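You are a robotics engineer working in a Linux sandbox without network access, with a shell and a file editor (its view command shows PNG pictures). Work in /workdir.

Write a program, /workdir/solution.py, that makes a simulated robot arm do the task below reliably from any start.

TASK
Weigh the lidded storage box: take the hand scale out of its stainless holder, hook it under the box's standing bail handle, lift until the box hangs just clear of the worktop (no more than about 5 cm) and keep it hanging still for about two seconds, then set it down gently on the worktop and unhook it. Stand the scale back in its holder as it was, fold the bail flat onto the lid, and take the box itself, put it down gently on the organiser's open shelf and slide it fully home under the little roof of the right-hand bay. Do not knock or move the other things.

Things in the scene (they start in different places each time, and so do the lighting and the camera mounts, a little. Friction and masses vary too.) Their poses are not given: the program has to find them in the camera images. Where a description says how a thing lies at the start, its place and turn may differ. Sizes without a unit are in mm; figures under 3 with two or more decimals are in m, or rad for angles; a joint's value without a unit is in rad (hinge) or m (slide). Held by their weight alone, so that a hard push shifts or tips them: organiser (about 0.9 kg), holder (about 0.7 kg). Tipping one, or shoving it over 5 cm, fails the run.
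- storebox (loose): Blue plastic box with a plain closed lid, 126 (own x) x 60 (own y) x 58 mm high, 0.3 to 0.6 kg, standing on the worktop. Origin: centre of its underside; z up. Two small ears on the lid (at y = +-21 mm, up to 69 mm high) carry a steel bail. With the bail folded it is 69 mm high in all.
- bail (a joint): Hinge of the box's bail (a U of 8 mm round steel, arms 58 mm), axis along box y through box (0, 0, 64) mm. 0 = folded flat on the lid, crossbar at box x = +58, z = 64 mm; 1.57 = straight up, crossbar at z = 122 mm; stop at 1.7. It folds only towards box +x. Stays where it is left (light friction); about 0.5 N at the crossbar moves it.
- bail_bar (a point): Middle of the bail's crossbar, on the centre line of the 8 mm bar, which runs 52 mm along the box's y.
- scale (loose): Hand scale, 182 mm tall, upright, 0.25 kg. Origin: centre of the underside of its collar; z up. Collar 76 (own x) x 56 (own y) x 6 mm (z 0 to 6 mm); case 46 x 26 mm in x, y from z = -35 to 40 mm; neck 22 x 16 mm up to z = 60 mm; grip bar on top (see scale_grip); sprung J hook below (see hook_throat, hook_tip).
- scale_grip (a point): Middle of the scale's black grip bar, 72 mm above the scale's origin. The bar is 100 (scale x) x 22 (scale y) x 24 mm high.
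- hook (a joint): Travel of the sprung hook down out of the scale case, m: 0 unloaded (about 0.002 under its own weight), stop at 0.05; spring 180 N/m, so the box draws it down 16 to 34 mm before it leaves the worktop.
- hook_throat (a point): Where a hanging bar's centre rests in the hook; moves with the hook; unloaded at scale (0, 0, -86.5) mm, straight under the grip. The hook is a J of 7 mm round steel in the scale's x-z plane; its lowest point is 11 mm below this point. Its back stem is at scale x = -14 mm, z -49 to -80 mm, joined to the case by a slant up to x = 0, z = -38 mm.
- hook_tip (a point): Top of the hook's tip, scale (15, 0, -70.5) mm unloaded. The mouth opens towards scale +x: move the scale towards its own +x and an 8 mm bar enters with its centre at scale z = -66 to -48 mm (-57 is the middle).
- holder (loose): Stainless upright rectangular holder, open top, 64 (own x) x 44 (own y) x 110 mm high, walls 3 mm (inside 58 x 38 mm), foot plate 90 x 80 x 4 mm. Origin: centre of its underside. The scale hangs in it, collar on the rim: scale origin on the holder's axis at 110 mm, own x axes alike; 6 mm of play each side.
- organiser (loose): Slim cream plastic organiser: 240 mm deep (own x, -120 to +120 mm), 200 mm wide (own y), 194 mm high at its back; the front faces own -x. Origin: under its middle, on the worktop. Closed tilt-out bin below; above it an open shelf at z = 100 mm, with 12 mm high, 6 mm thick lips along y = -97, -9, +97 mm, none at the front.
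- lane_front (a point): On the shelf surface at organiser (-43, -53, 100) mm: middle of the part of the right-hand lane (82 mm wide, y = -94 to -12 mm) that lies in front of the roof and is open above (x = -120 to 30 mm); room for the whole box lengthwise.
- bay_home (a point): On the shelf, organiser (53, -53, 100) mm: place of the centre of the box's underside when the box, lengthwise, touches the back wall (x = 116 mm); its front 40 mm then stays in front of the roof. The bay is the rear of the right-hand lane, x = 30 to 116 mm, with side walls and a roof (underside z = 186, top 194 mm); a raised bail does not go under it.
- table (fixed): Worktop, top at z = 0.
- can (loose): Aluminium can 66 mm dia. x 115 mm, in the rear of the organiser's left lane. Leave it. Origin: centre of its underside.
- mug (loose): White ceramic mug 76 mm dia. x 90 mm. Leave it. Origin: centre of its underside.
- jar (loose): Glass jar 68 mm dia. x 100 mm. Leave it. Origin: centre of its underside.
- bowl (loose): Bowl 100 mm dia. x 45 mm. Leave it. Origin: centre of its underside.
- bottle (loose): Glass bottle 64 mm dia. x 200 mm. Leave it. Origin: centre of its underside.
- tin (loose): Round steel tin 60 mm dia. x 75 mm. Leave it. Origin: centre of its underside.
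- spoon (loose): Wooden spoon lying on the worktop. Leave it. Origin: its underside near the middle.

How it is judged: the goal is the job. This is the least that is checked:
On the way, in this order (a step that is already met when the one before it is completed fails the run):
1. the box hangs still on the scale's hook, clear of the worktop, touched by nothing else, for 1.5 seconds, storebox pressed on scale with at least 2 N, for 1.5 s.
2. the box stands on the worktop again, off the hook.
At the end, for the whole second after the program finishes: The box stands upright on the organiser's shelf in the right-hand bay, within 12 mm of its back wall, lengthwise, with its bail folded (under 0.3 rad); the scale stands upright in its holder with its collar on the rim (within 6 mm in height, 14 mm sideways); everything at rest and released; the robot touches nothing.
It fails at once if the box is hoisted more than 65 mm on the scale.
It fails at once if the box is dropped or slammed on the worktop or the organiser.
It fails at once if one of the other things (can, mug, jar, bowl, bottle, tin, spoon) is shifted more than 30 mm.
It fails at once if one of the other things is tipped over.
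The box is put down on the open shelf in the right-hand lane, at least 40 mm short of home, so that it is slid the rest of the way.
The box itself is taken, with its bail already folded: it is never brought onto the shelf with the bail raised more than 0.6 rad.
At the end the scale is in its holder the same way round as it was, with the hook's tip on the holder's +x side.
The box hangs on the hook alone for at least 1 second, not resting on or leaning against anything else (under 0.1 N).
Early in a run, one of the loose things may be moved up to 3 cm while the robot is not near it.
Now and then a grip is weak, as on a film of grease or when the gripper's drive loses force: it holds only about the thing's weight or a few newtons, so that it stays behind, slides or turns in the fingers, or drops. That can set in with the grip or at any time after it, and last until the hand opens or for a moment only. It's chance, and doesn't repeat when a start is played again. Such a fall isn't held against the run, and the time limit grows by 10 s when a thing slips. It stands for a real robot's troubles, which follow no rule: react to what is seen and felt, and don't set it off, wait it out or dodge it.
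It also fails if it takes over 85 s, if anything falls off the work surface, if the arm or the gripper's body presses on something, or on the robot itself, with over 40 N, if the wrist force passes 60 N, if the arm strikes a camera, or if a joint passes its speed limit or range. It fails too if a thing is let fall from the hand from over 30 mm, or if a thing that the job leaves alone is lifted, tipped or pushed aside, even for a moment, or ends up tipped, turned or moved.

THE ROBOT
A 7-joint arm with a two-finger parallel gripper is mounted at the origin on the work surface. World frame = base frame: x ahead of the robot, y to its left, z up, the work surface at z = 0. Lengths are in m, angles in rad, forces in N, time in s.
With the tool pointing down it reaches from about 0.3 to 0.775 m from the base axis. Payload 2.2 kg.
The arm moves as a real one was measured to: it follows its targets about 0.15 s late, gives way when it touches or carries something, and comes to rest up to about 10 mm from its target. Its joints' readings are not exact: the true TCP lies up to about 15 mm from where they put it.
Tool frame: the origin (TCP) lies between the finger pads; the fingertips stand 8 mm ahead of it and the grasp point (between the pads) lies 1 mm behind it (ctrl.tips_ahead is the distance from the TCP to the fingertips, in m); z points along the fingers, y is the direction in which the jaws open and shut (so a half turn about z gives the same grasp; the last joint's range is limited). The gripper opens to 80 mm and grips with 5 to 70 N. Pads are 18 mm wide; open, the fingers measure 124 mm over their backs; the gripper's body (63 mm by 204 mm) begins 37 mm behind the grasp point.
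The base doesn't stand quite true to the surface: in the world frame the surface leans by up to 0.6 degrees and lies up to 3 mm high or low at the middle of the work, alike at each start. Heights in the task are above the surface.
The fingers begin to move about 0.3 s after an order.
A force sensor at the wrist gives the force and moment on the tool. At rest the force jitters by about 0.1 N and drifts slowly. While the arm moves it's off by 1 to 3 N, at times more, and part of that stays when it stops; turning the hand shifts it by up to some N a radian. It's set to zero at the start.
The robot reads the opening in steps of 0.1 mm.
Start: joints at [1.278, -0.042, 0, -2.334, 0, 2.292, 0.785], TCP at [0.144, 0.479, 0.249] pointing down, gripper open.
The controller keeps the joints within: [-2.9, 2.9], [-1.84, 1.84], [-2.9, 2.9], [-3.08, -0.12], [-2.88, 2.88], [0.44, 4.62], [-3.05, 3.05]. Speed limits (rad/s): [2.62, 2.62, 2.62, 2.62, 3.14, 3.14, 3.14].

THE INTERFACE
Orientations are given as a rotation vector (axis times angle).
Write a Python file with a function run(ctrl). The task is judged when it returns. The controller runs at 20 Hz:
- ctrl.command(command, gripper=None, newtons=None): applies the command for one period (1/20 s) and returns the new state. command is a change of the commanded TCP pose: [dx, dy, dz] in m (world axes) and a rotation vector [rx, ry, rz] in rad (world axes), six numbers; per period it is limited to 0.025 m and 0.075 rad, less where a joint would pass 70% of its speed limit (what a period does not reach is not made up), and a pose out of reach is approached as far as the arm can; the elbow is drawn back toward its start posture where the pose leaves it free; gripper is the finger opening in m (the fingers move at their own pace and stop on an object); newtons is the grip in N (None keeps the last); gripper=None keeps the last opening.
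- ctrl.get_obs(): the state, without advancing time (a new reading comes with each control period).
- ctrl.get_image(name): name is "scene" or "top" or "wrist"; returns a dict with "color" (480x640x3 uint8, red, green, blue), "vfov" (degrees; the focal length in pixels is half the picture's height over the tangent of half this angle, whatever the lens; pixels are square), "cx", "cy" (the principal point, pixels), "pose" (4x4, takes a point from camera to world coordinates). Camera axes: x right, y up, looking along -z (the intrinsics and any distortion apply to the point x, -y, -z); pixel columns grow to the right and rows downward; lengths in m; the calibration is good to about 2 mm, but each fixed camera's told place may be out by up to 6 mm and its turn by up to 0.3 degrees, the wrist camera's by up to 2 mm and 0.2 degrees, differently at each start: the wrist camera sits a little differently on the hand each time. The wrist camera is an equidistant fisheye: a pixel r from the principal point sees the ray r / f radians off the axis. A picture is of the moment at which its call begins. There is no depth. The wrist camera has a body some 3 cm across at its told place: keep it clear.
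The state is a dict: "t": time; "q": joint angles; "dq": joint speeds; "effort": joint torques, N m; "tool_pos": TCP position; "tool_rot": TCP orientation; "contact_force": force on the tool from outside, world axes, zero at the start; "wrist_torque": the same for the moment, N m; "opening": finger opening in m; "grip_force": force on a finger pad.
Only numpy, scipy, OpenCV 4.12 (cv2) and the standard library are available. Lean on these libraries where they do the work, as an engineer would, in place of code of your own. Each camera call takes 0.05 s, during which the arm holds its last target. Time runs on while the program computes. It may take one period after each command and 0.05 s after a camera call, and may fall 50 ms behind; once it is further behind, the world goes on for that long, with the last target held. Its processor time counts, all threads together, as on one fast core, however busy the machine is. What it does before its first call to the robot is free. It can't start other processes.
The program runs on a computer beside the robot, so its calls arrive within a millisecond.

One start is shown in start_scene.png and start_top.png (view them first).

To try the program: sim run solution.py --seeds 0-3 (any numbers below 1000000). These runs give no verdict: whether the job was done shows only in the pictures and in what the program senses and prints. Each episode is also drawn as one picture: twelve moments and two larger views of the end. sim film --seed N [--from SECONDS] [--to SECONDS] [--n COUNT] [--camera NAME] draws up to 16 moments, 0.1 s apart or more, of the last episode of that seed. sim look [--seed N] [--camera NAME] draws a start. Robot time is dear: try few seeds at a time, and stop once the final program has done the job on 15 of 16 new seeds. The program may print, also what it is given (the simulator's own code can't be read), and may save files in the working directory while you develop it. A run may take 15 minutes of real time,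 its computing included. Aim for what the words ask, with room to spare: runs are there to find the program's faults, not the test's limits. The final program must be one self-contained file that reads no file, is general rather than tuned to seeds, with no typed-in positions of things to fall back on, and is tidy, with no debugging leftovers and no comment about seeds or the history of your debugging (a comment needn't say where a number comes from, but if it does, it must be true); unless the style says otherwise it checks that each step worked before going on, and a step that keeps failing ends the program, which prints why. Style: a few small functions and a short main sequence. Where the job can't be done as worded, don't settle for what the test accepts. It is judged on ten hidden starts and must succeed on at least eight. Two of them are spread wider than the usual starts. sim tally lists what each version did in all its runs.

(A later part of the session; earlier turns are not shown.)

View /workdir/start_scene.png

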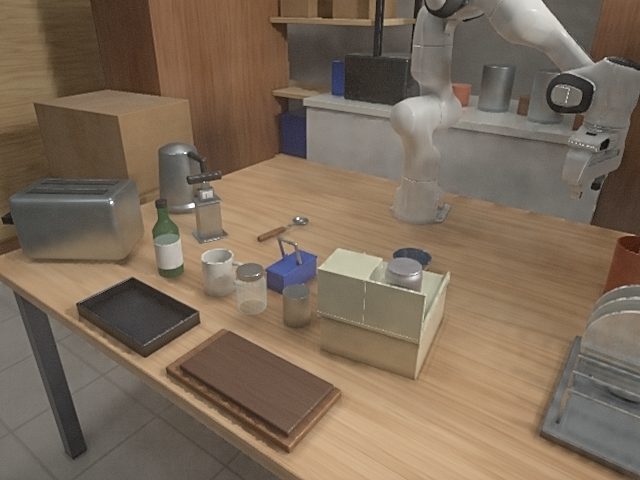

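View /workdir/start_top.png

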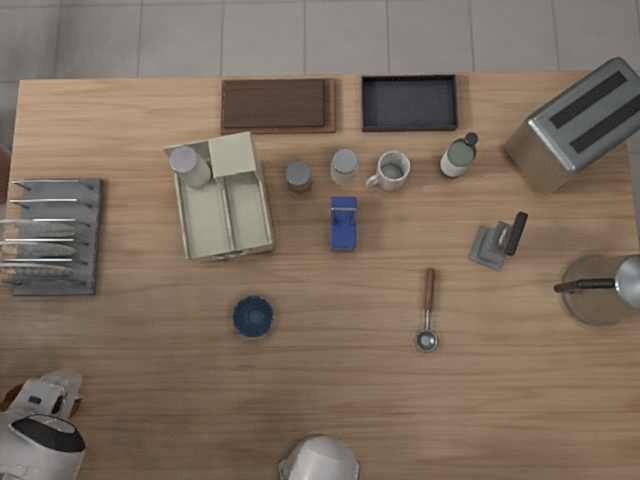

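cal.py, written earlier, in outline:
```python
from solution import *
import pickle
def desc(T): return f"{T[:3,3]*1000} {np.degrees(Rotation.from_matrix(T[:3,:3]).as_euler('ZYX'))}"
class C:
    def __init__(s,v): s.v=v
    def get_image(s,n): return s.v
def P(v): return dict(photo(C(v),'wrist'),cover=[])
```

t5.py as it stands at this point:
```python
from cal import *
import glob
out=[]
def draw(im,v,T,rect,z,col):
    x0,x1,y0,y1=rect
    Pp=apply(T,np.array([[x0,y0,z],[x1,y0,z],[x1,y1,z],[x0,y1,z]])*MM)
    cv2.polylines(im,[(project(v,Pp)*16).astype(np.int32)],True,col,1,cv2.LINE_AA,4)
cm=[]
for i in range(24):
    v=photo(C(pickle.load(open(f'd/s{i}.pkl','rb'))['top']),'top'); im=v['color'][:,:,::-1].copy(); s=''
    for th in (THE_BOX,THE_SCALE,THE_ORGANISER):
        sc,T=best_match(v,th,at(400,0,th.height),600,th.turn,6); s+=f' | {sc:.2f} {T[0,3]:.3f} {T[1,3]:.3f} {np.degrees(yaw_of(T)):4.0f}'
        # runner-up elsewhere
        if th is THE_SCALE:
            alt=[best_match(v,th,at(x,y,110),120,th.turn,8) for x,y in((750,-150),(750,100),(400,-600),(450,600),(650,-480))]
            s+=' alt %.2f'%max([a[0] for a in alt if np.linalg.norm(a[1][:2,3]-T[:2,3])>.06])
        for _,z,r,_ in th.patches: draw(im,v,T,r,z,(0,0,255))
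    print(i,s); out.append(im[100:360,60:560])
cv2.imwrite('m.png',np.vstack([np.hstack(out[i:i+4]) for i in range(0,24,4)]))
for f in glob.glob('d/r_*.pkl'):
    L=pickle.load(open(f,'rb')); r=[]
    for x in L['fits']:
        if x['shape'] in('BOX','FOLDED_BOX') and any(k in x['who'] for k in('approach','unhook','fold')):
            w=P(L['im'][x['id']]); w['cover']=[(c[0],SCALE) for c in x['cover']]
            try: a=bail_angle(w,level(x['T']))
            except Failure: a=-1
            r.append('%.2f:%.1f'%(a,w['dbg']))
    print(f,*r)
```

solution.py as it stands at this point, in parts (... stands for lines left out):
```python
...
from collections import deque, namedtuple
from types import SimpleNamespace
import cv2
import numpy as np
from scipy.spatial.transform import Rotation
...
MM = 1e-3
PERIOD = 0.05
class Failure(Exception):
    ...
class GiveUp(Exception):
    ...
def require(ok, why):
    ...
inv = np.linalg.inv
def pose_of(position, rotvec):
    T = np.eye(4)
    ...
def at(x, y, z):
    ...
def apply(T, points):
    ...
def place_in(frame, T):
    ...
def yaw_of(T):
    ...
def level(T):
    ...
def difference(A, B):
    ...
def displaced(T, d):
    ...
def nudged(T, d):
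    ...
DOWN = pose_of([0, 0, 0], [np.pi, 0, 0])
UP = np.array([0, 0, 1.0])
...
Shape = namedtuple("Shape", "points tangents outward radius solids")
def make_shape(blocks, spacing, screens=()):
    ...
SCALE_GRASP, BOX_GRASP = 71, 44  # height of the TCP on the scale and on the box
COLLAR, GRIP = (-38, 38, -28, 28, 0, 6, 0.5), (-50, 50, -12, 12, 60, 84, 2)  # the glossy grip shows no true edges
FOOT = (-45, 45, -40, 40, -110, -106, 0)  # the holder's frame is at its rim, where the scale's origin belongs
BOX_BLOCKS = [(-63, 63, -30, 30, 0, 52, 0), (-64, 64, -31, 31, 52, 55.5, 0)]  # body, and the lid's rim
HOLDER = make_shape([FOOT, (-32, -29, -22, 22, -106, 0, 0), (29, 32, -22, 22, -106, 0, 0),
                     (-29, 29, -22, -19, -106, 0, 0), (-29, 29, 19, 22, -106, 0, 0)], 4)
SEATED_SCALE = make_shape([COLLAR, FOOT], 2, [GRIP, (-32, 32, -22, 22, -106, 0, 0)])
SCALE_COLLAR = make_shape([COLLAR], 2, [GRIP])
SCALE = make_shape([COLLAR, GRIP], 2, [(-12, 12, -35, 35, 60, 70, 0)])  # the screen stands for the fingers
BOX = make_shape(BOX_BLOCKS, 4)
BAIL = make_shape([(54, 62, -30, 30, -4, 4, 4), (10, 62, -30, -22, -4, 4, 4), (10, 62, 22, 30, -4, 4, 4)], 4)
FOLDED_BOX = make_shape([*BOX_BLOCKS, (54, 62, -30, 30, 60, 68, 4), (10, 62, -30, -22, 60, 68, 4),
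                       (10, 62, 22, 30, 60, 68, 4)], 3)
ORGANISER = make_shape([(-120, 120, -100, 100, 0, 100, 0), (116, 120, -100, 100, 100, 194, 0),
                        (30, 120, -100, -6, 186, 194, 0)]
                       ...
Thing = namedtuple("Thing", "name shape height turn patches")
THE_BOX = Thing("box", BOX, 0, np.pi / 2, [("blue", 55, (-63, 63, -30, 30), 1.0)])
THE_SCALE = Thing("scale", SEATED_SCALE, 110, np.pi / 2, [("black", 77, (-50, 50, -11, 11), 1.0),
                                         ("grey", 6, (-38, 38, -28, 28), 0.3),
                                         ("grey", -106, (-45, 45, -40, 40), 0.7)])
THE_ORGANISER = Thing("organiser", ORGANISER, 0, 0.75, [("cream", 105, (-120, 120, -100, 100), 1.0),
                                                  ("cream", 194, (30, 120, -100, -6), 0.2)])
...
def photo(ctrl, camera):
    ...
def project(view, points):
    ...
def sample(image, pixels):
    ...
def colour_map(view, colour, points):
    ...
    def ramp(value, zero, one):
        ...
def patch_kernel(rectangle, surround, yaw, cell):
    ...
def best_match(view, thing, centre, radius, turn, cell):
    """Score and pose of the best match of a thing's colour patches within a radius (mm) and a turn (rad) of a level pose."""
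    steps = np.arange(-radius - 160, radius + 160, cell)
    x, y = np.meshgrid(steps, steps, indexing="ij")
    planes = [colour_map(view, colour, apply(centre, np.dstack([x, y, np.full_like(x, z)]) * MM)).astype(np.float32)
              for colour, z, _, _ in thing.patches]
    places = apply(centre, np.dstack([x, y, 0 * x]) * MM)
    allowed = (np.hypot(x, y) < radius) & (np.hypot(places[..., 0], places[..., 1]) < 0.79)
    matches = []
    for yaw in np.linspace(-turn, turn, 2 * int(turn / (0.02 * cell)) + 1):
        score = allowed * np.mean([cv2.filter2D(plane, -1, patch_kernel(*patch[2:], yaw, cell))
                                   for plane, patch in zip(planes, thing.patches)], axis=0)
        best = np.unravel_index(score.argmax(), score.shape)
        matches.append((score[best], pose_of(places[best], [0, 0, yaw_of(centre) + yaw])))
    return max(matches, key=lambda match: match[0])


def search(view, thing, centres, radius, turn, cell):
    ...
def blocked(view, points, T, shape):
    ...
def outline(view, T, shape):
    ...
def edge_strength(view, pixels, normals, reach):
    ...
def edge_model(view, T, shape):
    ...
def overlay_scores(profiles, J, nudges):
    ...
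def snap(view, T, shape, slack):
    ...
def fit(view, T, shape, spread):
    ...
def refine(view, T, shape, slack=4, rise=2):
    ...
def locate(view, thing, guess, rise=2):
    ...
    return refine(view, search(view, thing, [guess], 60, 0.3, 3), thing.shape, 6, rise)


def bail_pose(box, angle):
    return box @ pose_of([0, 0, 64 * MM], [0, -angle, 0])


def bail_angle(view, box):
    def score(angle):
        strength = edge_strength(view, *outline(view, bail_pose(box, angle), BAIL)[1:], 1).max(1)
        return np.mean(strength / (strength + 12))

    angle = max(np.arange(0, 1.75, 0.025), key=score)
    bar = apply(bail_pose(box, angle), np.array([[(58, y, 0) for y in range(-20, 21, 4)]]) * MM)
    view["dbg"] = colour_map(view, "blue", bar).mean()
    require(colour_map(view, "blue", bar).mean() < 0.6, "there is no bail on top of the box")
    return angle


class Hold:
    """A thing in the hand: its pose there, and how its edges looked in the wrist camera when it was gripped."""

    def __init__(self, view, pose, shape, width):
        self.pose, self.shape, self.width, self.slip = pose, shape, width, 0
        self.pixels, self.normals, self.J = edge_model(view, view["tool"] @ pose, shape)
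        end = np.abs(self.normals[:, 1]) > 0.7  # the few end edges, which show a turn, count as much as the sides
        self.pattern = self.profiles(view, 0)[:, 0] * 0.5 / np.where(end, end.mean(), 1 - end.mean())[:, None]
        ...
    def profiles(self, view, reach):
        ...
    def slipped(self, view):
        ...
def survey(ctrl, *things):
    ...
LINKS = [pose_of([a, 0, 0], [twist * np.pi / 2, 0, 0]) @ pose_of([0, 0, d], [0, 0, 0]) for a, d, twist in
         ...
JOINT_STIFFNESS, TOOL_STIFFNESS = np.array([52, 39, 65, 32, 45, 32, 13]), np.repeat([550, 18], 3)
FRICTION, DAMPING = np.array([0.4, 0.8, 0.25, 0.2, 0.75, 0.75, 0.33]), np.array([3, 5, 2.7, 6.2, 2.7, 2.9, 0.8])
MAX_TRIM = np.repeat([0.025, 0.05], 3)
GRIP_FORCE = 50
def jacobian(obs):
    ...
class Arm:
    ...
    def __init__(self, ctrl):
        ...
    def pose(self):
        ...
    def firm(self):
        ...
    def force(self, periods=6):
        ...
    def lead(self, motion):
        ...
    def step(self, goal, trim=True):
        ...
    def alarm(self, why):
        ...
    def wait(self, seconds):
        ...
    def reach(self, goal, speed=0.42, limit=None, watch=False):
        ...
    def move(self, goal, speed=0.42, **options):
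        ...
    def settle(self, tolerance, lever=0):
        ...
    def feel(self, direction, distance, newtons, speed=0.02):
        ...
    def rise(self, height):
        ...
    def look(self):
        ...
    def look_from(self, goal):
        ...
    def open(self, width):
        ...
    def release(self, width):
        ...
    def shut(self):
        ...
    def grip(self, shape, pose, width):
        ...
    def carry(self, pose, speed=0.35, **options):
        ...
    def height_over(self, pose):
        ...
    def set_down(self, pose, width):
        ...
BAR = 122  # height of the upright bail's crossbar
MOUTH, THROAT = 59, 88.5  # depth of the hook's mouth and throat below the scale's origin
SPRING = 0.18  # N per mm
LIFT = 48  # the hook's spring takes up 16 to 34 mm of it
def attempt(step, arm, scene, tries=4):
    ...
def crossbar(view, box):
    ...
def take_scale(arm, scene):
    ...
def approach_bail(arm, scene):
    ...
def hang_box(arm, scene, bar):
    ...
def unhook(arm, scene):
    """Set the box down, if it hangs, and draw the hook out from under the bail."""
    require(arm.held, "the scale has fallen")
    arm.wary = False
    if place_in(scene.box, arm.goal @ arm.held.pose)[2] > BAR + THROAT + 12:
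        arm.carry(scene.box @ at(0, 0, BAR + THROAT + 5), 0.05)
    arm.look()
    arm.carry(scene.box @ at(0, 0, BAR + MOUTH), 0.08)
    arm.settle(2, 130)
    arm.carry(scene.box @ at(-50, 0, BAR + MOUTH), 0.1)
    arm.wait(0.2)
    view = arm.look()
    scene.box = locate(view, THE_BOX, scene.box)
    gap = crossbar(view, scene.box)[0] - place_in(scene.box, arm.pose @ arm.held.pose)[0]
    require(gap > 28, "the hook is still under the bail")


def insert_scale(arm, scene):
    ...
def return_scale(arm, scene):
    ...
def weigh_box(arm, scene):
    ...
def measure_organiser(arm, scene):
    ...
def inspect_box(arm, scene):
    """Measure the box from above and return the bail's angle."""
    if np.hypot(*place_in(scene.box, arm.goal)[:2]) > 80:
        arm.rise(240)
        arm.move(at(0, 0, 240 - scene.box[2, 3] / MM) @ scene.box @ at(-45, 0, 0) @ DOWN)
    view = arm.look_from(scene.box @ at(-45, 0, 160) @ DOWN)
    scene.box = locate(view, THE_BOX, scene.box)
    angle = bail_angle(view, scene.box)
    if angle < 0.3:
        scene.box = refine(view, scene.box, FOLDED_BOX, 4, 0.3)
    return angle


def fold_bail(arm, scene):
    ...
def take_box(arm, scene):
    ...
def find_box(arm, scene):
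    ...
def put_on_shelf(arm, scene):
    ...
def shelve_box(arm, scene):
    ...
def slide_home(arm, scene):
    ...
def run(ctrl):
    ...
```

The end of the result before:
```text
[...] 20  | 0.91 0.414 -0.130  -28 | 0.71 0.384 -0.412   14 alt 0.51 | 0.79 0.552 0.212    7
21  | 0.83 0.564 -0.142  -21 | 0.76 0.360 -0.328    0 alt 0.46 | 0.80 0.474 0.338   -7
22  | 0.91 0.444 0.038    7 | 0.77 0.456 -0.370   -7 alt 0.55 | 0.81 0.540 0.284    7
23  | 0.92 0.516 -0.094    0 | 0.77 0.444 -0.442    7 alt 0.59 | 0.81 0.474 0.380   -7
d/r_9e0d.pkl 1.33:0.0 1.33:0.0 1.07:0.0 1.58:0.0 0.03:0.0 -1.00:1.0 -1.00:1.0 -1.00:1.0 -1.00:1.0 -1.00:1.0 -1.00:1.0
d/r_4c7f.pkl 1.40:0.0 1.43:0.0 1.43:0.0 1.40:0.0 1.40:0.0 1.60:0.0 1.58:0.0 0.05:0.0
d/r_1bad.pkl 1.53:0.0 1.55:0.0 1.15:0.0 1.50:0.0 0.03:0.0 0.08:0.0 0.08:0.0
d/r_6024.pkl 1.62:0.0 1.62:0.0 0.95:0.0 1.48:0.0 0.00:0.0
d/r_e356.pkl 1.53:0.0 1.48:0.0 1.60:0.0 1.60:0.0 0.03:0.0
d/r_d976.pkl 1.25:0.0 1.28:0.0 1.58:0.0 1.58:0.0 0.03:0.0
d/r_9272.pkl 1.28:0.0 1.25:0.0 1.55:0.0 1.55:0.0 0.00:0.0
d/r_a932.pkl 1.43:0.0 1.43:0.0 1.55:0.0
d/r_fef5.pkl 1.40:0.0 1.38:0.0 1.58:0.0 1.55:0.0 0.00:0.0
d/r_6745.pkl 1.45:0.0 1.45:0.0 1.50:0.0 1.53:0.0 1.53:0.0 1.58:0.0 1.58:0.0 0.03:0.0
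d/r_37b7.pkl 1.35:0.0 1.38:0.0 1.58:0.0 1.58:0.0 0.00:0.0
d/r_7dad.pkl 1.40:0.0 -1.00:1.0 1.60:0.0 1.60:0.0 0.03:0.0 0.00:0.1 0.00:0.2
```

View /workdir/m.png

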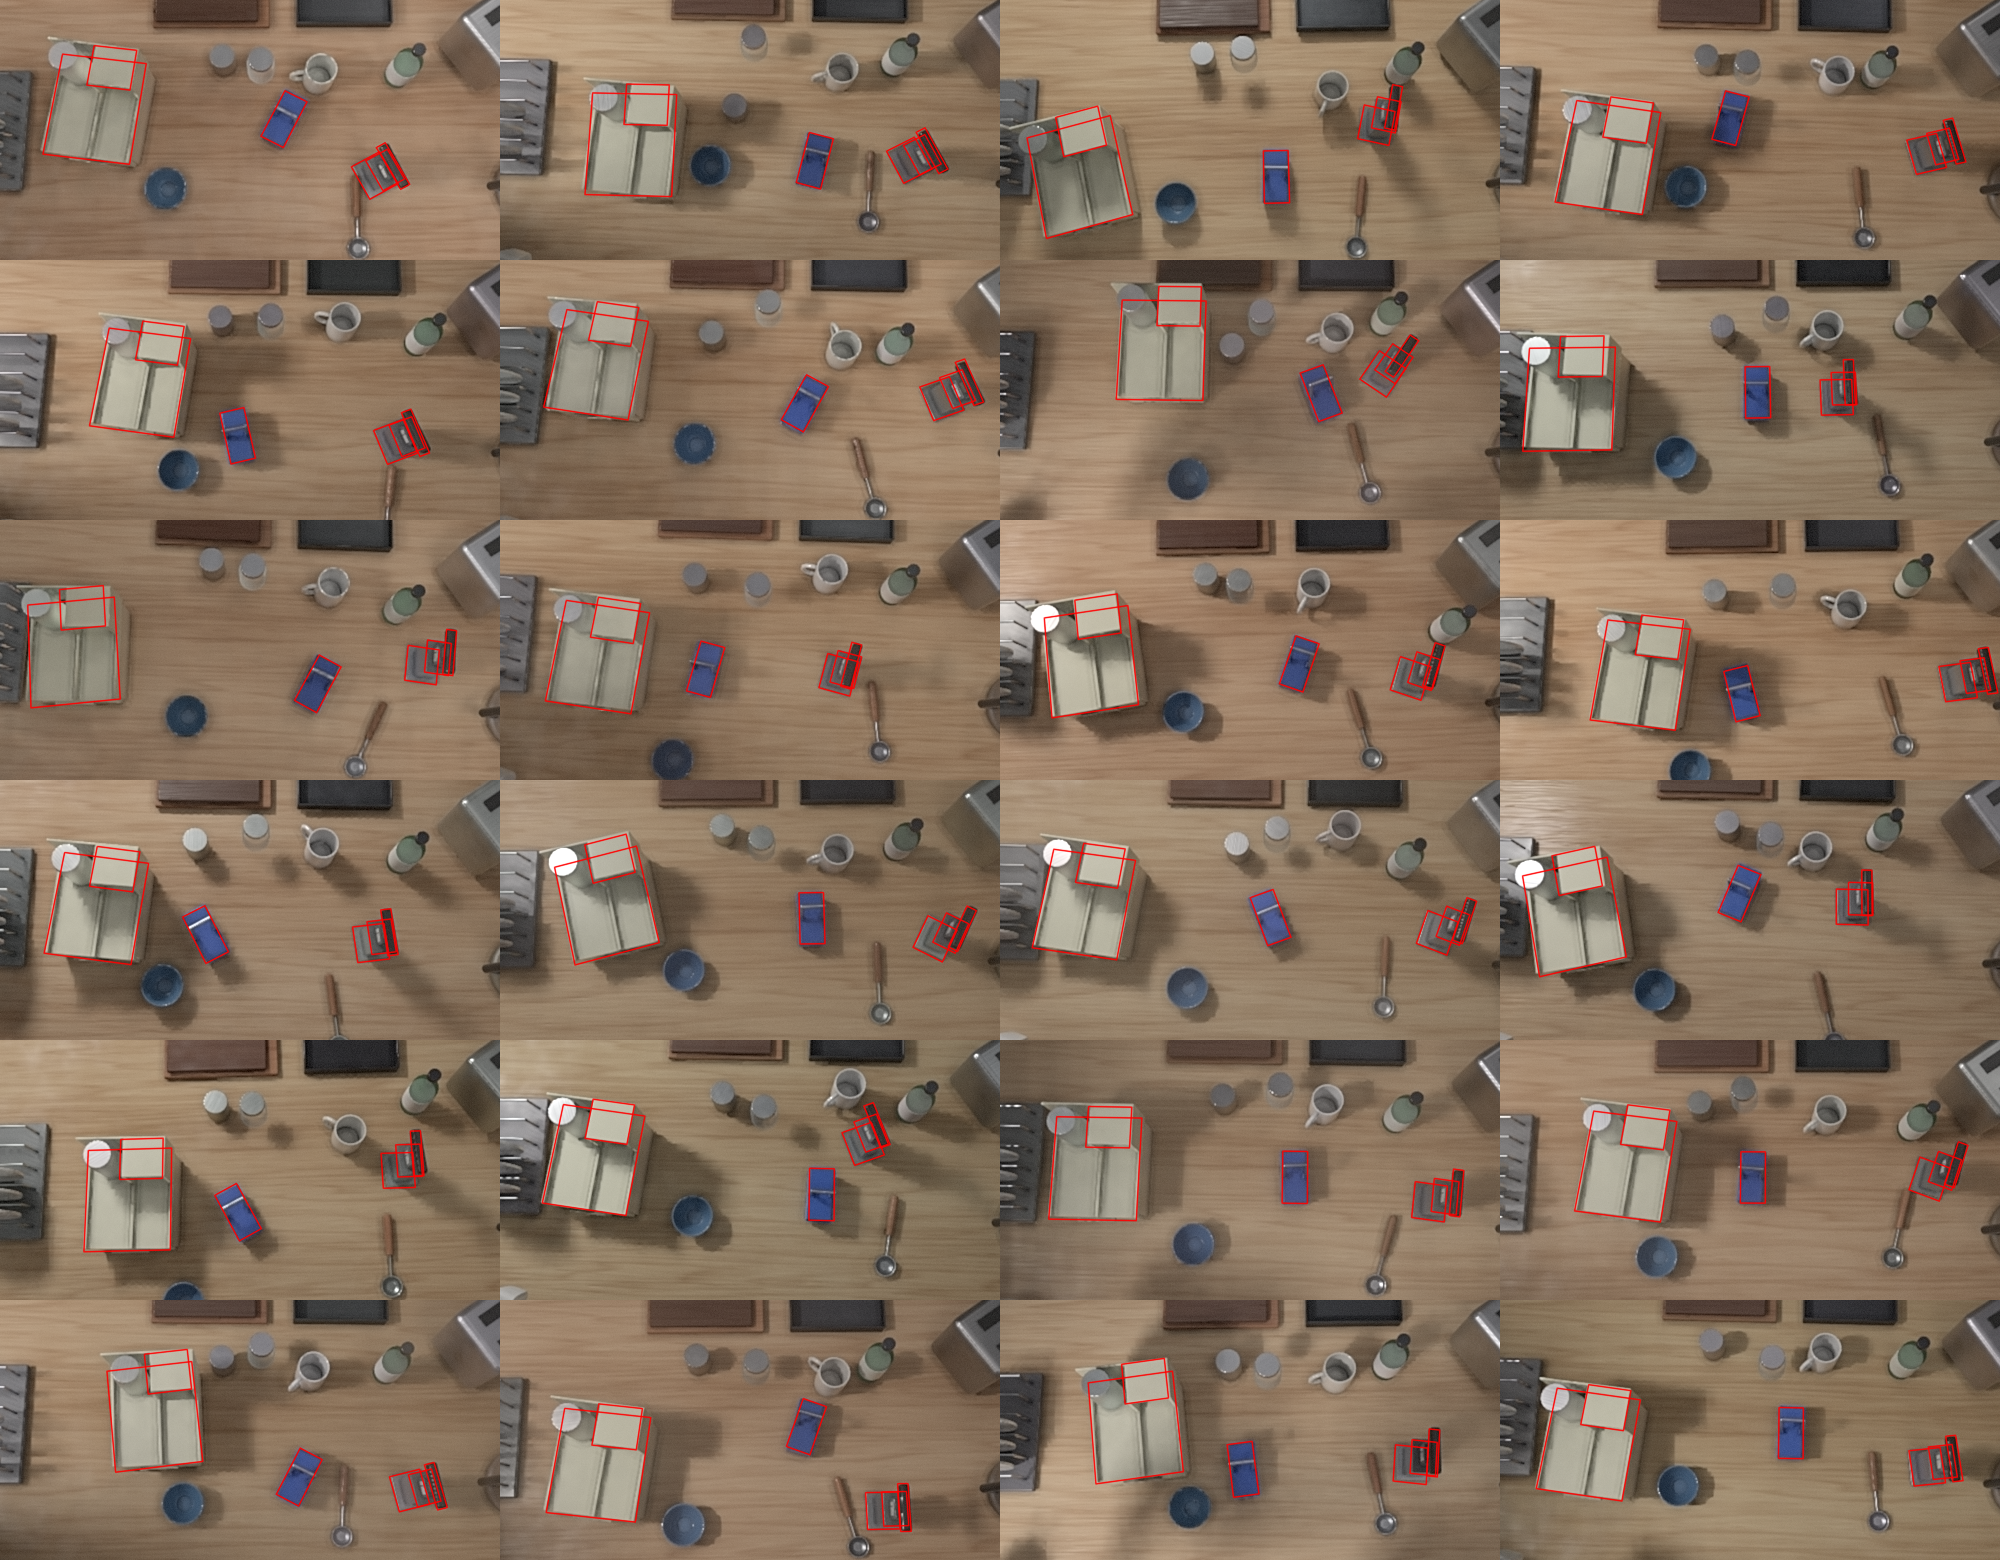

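```bash
cd /workdir; cat > t6.py <<'E'
from cal import *
import glob
out=[]
for k,j in (('9e0d',2),('1bad',2),('6024',2),('7dad',1),('e356',1),('6745',2)):
    L=pickle.load(open(f'd/r_{k}.pkl','rb'))
    x=[x for x in L['fits'] if x['shape'] in('BOX','FOLDED_BOX') and any(k in x['who'] for k in('approach','unhook','fold'))][j]
    w=P(L['im'][x['id']]); w['cover']=[(c[0],SCALE) for c in x['cover']]; print(x['who'],place_in(x['T'],x['tool']))
    out.append(ov(w,x['T'],BOX,3,(220,30,200,230)))
cv2.imwrite('m.png',np.vstack([np.hstack(out[:3]),np.hstack(out[3:])]))
for i in range(24):
    v=photo(C(pickle.load(open(f'd/s{i}.pkl','rb'))['top']),'top')
    sc,T=best_match(v,THE_SCALE,at(400,0,110),600,1.57,6)
    alt=[best_match(v,THE_SCALE,at(x,y,110),120,1.57,8) for x,y in((750,-150),(750,100),(400,-600),(450,600),(650,-480))]
    A=max([a for a in alt if np.linalg.norm(a[1][:2,3]-T[:2,3])>.06],key=lambda a:a[0])[1]
    f=lambda T:[round(float(best_match(v,THE_SCALE._replace(patches=[p]),T,1,0,5)[0]),2) for p in THE_SCALE.patches]
    print(i,f(T),f(A),A[:2,3]*1000)
E
python3 t6.py
```

View /workdir/m.png

```text
weigh_box/unhook/locate/refine [-82.   -6.2 249.7]
weigh_box/unhook/locate/refine [-78.7  -9.7 251.3]
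weigh_box/unhook/locate/refine [-66.1  -1.8 248. ]
weigh_box/approach_bail/refine [-41.4  -0.3 251.3]
weigh_box/approach_bail/refine [-45.9   0.2 248.5]
weigh_box/unhook/locate/refine [-49.9  -0.5 256.8]
0 [0.0, 0.0, 0.0] [0.0, 0.0, 0.0] [426. 608.]
1 [0.0, 0.0, 0.0] [-0.0, 0.0, 0.0] [442. 600.]
2 [0.0, 0.0, -0.0] [-0.0, 0.0, 0.0] [418. 616.]
3 [-0.0, 0.0, 0.0] [-0.0, -0.0, -0.0] [ 686. -206.]
4 [-0.0, 0.0, -0.0] [-0.0, -0.0, 0.0] [ 674. -400.]
5 [-0.0, -0.0, 0.0] [0.0, 0.0, 0.0] [418. 600.]
6 [-0.0, -0.0, 0.0] [-0.0, 0.0, -0.0] [506. 600.]
7 [0.0, -0.0, -0.0] [0.0, -0.0, -0.0] [442. 496.]
8 [-0.0, 0.0, -0.0] [-0.0, 0.0, 0.0] [426. 608.]
9 [-0.0, 0.0, 0.0] [0.0, 0.0, -0.0] [434. 600.]
10 [0.0, 0.0, -0.0] [0.0, -0.0, -0.0] [ 602. -496.]
11 [0.0, -0.0, -0.0] [-0.0, -0.0, 0.0] [418. 584.]
12 [0.0, 0.0, -0.0] [-0.0, -0.0, -0.0] [ 690. -384.]
13 [-0.0, 0.0, -0.0] [-0.0, -0.0, -0.0] [442. 600.]
14 [-0.0, 0.0, 0.0] [-0.0, 0.0, 0.0] [466. 544.]
15 [-0.0, 0.0, -0.0] [0.0, -0.0, -0.0] [ 662. -142.]
16 [0.0, -0.0, 0.0] [0.0, -0.0, 0.0] [466. 592.]
17 [0.0, -0.0, -0.0] [0.0, 0.0, 0.0] [ 690. -376.]
18 [0.0, -0.0, -0.0] [0.0, -0.0, 0.0] [458. 608.]
19 [-0.0, -0.0, -0.0] [-0.0, -0.0, 0.0] [ 686. -190.]
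20 [-0.0, -0.0, -0.0] [0.0, -0.0, -0.0] [ 678. -166.]
21 [-0.0, -0.0, -0.0] [-0.0, -0.0, 0.0] [450. 608.]
22 [-0.0, 0.0, -0.0] [-0.0, -0.0, 0.0] [466. 600.]
23 [0.0, -0.0, -0.0] [0.0, -0.0, 0.0] [474. 608.]
```

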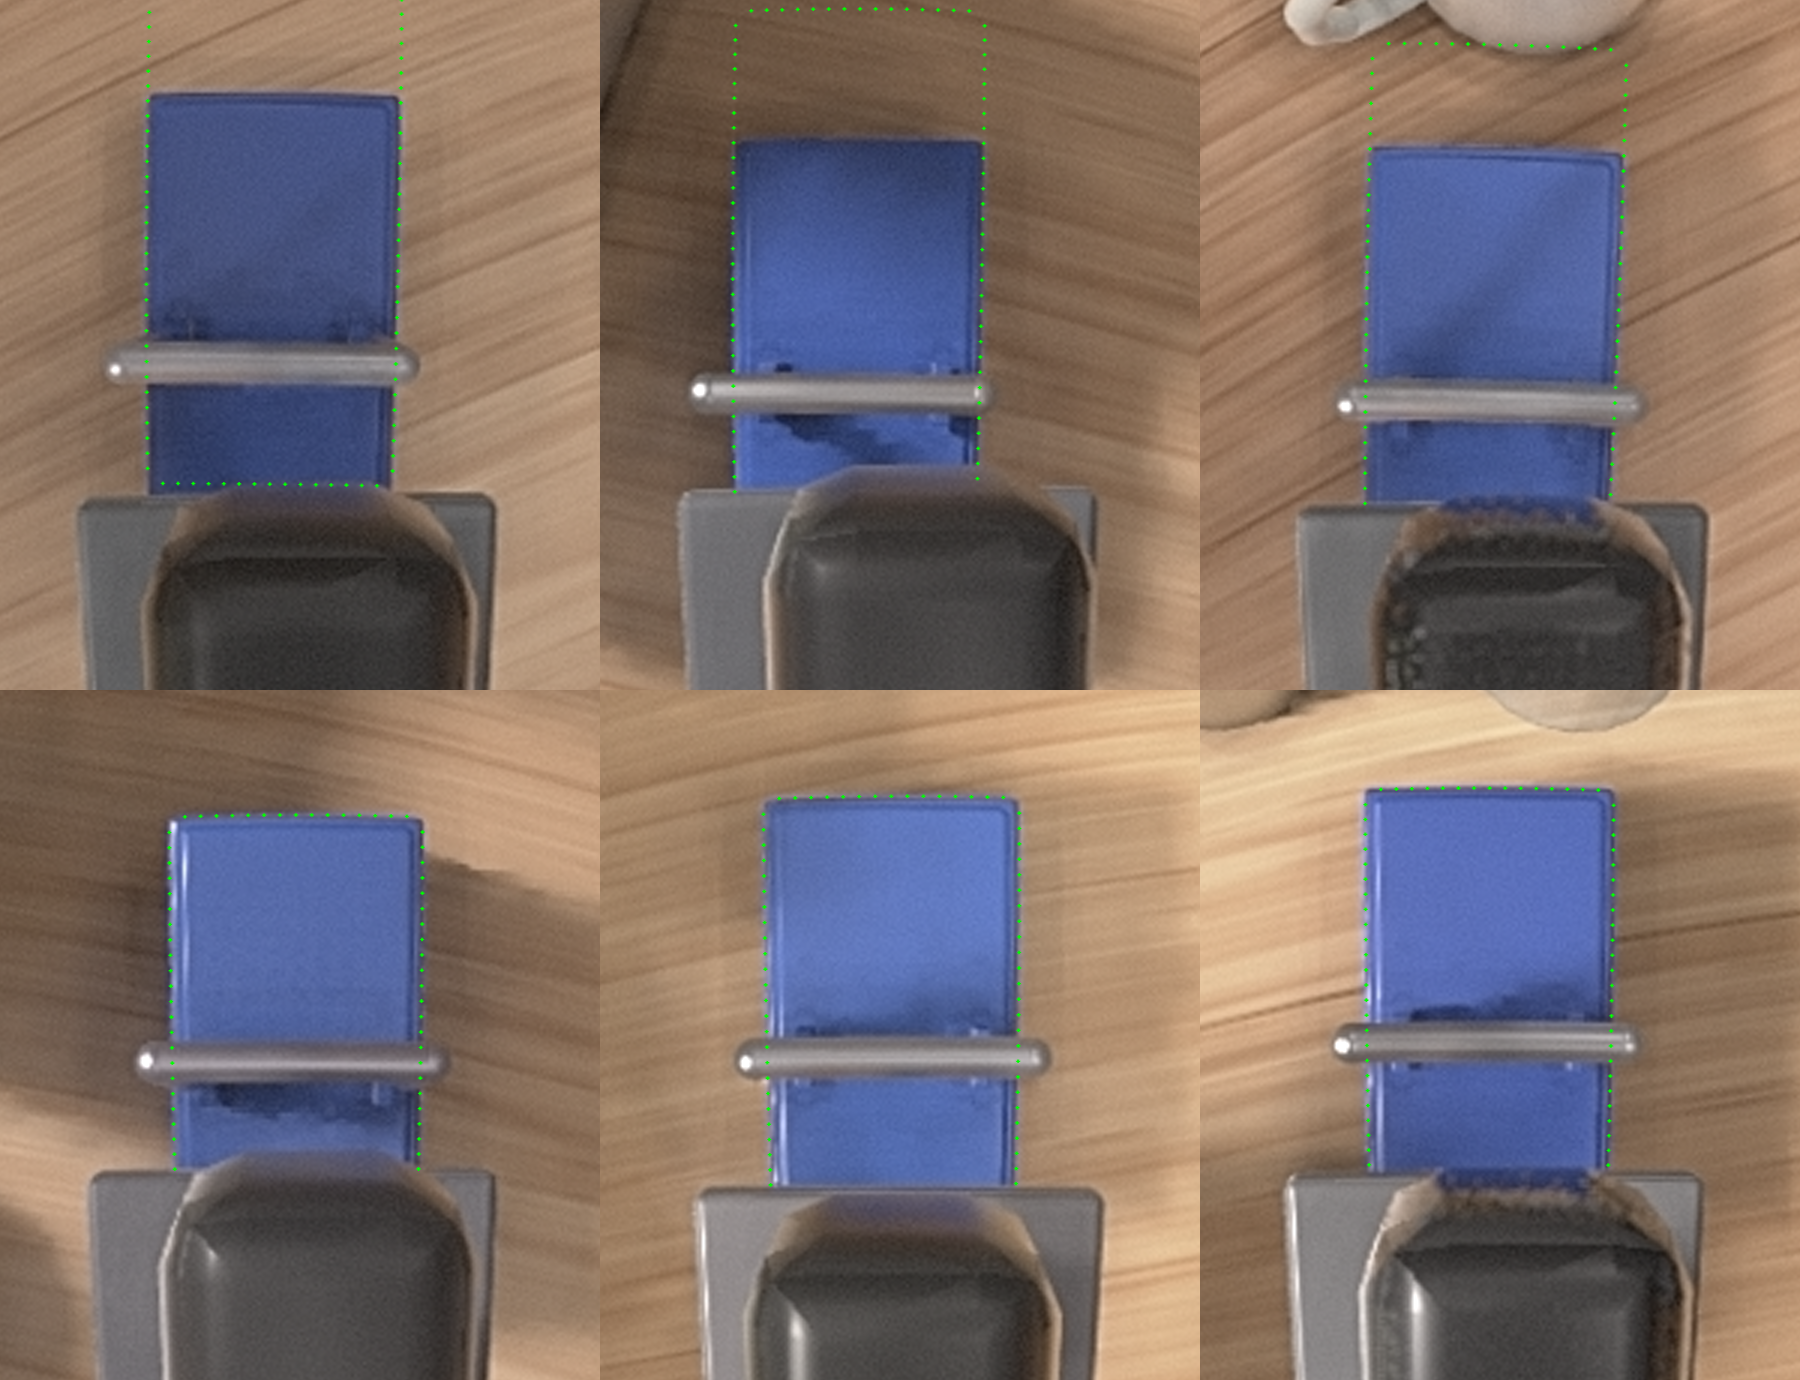

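```bash
cd /workdir; python3 - <<'E'
s=open('solution.py').read()
def rep(a,b,n=1):
    global s
    assert s.count(a)>=1,a
    s=s.replace(a,b)
a=s.index("def bail_angle"); b=s.index("class Hold")
s=s[:a]+'''def bail_angle(view, box):
    """The angle at which the bail's outline lies on edges and its crossbar does not show the lid's blue."""
    def edges(T):
        strength = edge_strength(view, *outline(view, T, BAIL)[1:], 1).max(1)
        return np.mean(strength / (strength + 12))

    angles = np.arange(0, 1.75, 0.025)
    poses = [bail_pose(box, angle) for angle in angles]
    bar = np.array([(58, y, 0) for y in range(-20, 21, 4)]) * MM
    blue = colour_map(view, "blue", np.array([apply(T, bar) for T in poses])).mean(1)
    require(blue.min() < 0.5, "there is no bail on top of the box")
    return angles[np.argmax([edges(T) for T in poses] - 0.3 * blue)]


'''+s[b:]
rep('''    planes = [colour_map(view, colour, apply(centre, np.dstack([x, y, np.full_like(x, z)]) * MM)).astype(np.float32)
              for colour, z, _, _ in thing.patches]
''','''    planes = []
    for colour, z, _, _ in thing.patches:
        points = apply(centre, np.dstack([x, y, np.full_like(x, z)]) * MM)
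        planes.append(colour_map(view, colour, points).astype(np.float32))
        for hider in view["cover"]:
            planes[-1][blocked(view, points.reshape(-1, 3), *hider).reshape(x.shape)] = 0.5
''')
rep('''        score = allowed * np.mean([cv2.filter2D(plane, -1, patch_kernel(*patch[2:], yaw, cell))
                                   for plane, patch in zip(planes, thing.patches)], axis=0)
''','''        parts = [cv2.filter2D(plane, -1, patch_kernel(*patch[2:], yaw, cell))
                 for plane, patch in zip(planes, thing.patches)]
        score = allowed * np.prod(np.maximum(parts, 0), axis=0) ** (1 / len(parts))
''')
rep("THE_BOX, scene.box)\n    gap","THE_BOX, scene.box, 1)\n    gap")
open('solution.py','w').write(s)
s=open('t5.py').read()
s=s.replace("""            try: a=bail_angle(w,level(x['T']))
            except Failure: a=-1
            r.append('%.2f:%.1f'%(a,w['dbg']))""","""            try:
                T=level(x['T'])
                if 'locate' in x['who'] and 'fold' not in x['who']: T=locate(w,THE_BOX,T@at(20,10,0),2)
                a=bail_angle(w,T)
            except Failure: a=-1
            r.append('%.2f(%.0f)'%(a,place_in(x['T'],T)[0]))""")
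open('t5.py','w').write(s)
E
python3 t5.py
```

```text
0  | 0.90 0.570 -0.082  -28 | 0.69 0.438 -0.304   28 alt 0.47 | 0.82 0.588 0.356   -7
1  | 0.85 0.450 -0.130  -14 | 0.83 0.462 -0.370   28 alt 0.33 | 0.81 0.474 0.302    0
2  | 0.88 0.426 -0.046    0 | 0.80 0.558 -0.304  -14 alt 0.53 | 0.83 0.432 0.410   14
3  | 0.93 0.576 0.050  -14 | 0.76 0.504 -0.448   14 alt 0.38 | 0.80 0.468 0.326   -7
4  | 0.89 0.432 0.050   14 | 0.77 0.426 -0.340   21 alt 0.44 | 0.82 0.552 0.278   -7
5  | 0.89 0.510 -0.106  -28 | 0.70 0.540 -0.448   21 alt 0.56 | 0.79 0.582 0.386   -7
6  | 0.84 0.540 -0.172   21 | 0.70 0.600 -0.334  -35 alt 0.47 | 0.85 0.630 0.206    0
7  | 0.92 0.528 -0.016    0 | 0.80 0.522 -0.214    0 alt 0.61 | 0.78 0.510 0.416    0
8  | 0.84 0.462 -0.172  -28 | 0.77 0.522 -0.442   -7 alt 0.46 | 0.80 0.516 0.398    7
9  | 0.86 0.468 0.104  -14 | 0.76 0.468 -0.226  -14 alt 0.42 | 0.79 0.486 0.350   -7
10  | 0.84 0.516 -0.112  -21 | 0.76 0.480 -0.394  -21 alt 0.50 | 0.83 0.528 0.380    7
11  | 0.89 0.432 0.044   14 | 0.75 0.462 -0.496    7 alt 0.45 | 0.81 0.474 0.278   -7
12  | 0.86 0.480 0.110   28 | 0.83 0.468 -0.298    7 alt 0.50 | 0.80 0.534 0.356   -7
13  | 0.87 0.516 -0.136    0 | 0.77 0.468 -0.448  -28 alt 0.51 | 0.74 0.546 0.350   14
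14  | 0.86 0.510 -0.022   21 | 0.73 0.486 -0.442  -21 alt 0.52 | 0.79 0.528 0.416   -7
15  | 0.92 0.558 0.032  -21 | 0.75 0.540 -0.250    0 alt 0.48 | 0.78 0.486 0.410   14
16  | 0.88 0.450 0.050   28 | 0.78 0.552 -0.352    0 alt 0.56 | 0.81 0.480 0.302    0
17  | 0.94 0.462 -0.148    0 | 0.81 0.600 -0.256   21 alt 0.51 | 0.81 0.528 0.392   -7
18  | 0.86 0.510 -0.076    0 | 0.63 0.462 -0.412   -7 alt 0.58 | 0.82 0.516 0.386    0
19  | 0.86 0.534 -0.004    0 | 0.81 0.540 -0.448  -21 alt 0.34 | 0.81 0.552 0.290   -7
20  | 0.91 0.414 -0.130  -28 | 0.67 0.384 -0.412   14 alt 0.36 | 0.79 0.552 0.212    7
21  | 0.83 0.564 -0.142  -21 | 0.74 0.360 -0.328    0 alt 0.29 | 0.80 0.474 0.338   -7
22  | 0.91 0.444 0.038    7 | 0.77 0.456 -0.370   -7 alt 0.54 | 0.81 0.540 0.284    7
23  | 0.92 0.516 -0.094    0 | 0.77 0.444 -0.442    7 alt 0.59 | 0.80 0.474 0.380   -7
d/r_9e0d.pkl 1.33(0) 1.33(0) 1.60(-29) 1.58(0) 0.03(0) -1.00(0) -1.00(0) -1.00(0) -1.00(0) -1.00(0) -1.00(-0)
d/r_4c7f.pkl 1.40(0) 1.43(-0) 1.43(0) 1.40(0) 1.40(-0) 1.60(0) 1.58(0) 0.05(0)
d/r_1bad.pkl 1.53(0) 1.55(-0) 1.53(-34) 1.50(0) 0.03(0) 0.08(0) 0.08(0)
d/r_6024.pkl 1.62(0) 1.62(0) 1.48(-26) 1.48(-0) 0.00(-0)
d/r_e356.pkl 1.53(0) 1.48(0) 1.60(0) 1.60(-0) 0.03(0)
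d/r_d976.pkl 1.25(0) 1.28(-0) 1.58(0) 1.58(-0) 0.03(0)
d/r_9272.pkl 1.28(0) 1.25(0) 1.55(0) 1.55(0) 0.00(-0)
d/r_a932.pkl 1.43(0) 1.43(0) 1.55(0)
d/r_fef5.pkl 1.40(0) 1.38(0) 1.58(0) 1.55(-0) 0.00(-0)
d/r_6745.pkl 1.48(0) 1.45(0) 1.55(1) 1.55(1) 1.53(0) 1.60(1) 1.58(-0) 0.03(0)
d/r_37b7.pkl 1.35(0) 1.38(0) 1.58(1) 1.58(-0) 0.00(0)
d/r_7dad.pkl 1.40(0) 1.40(0) 1.60(0) 1.60(0) 0.03(0) 0.05(-0) 0.12(0)
```

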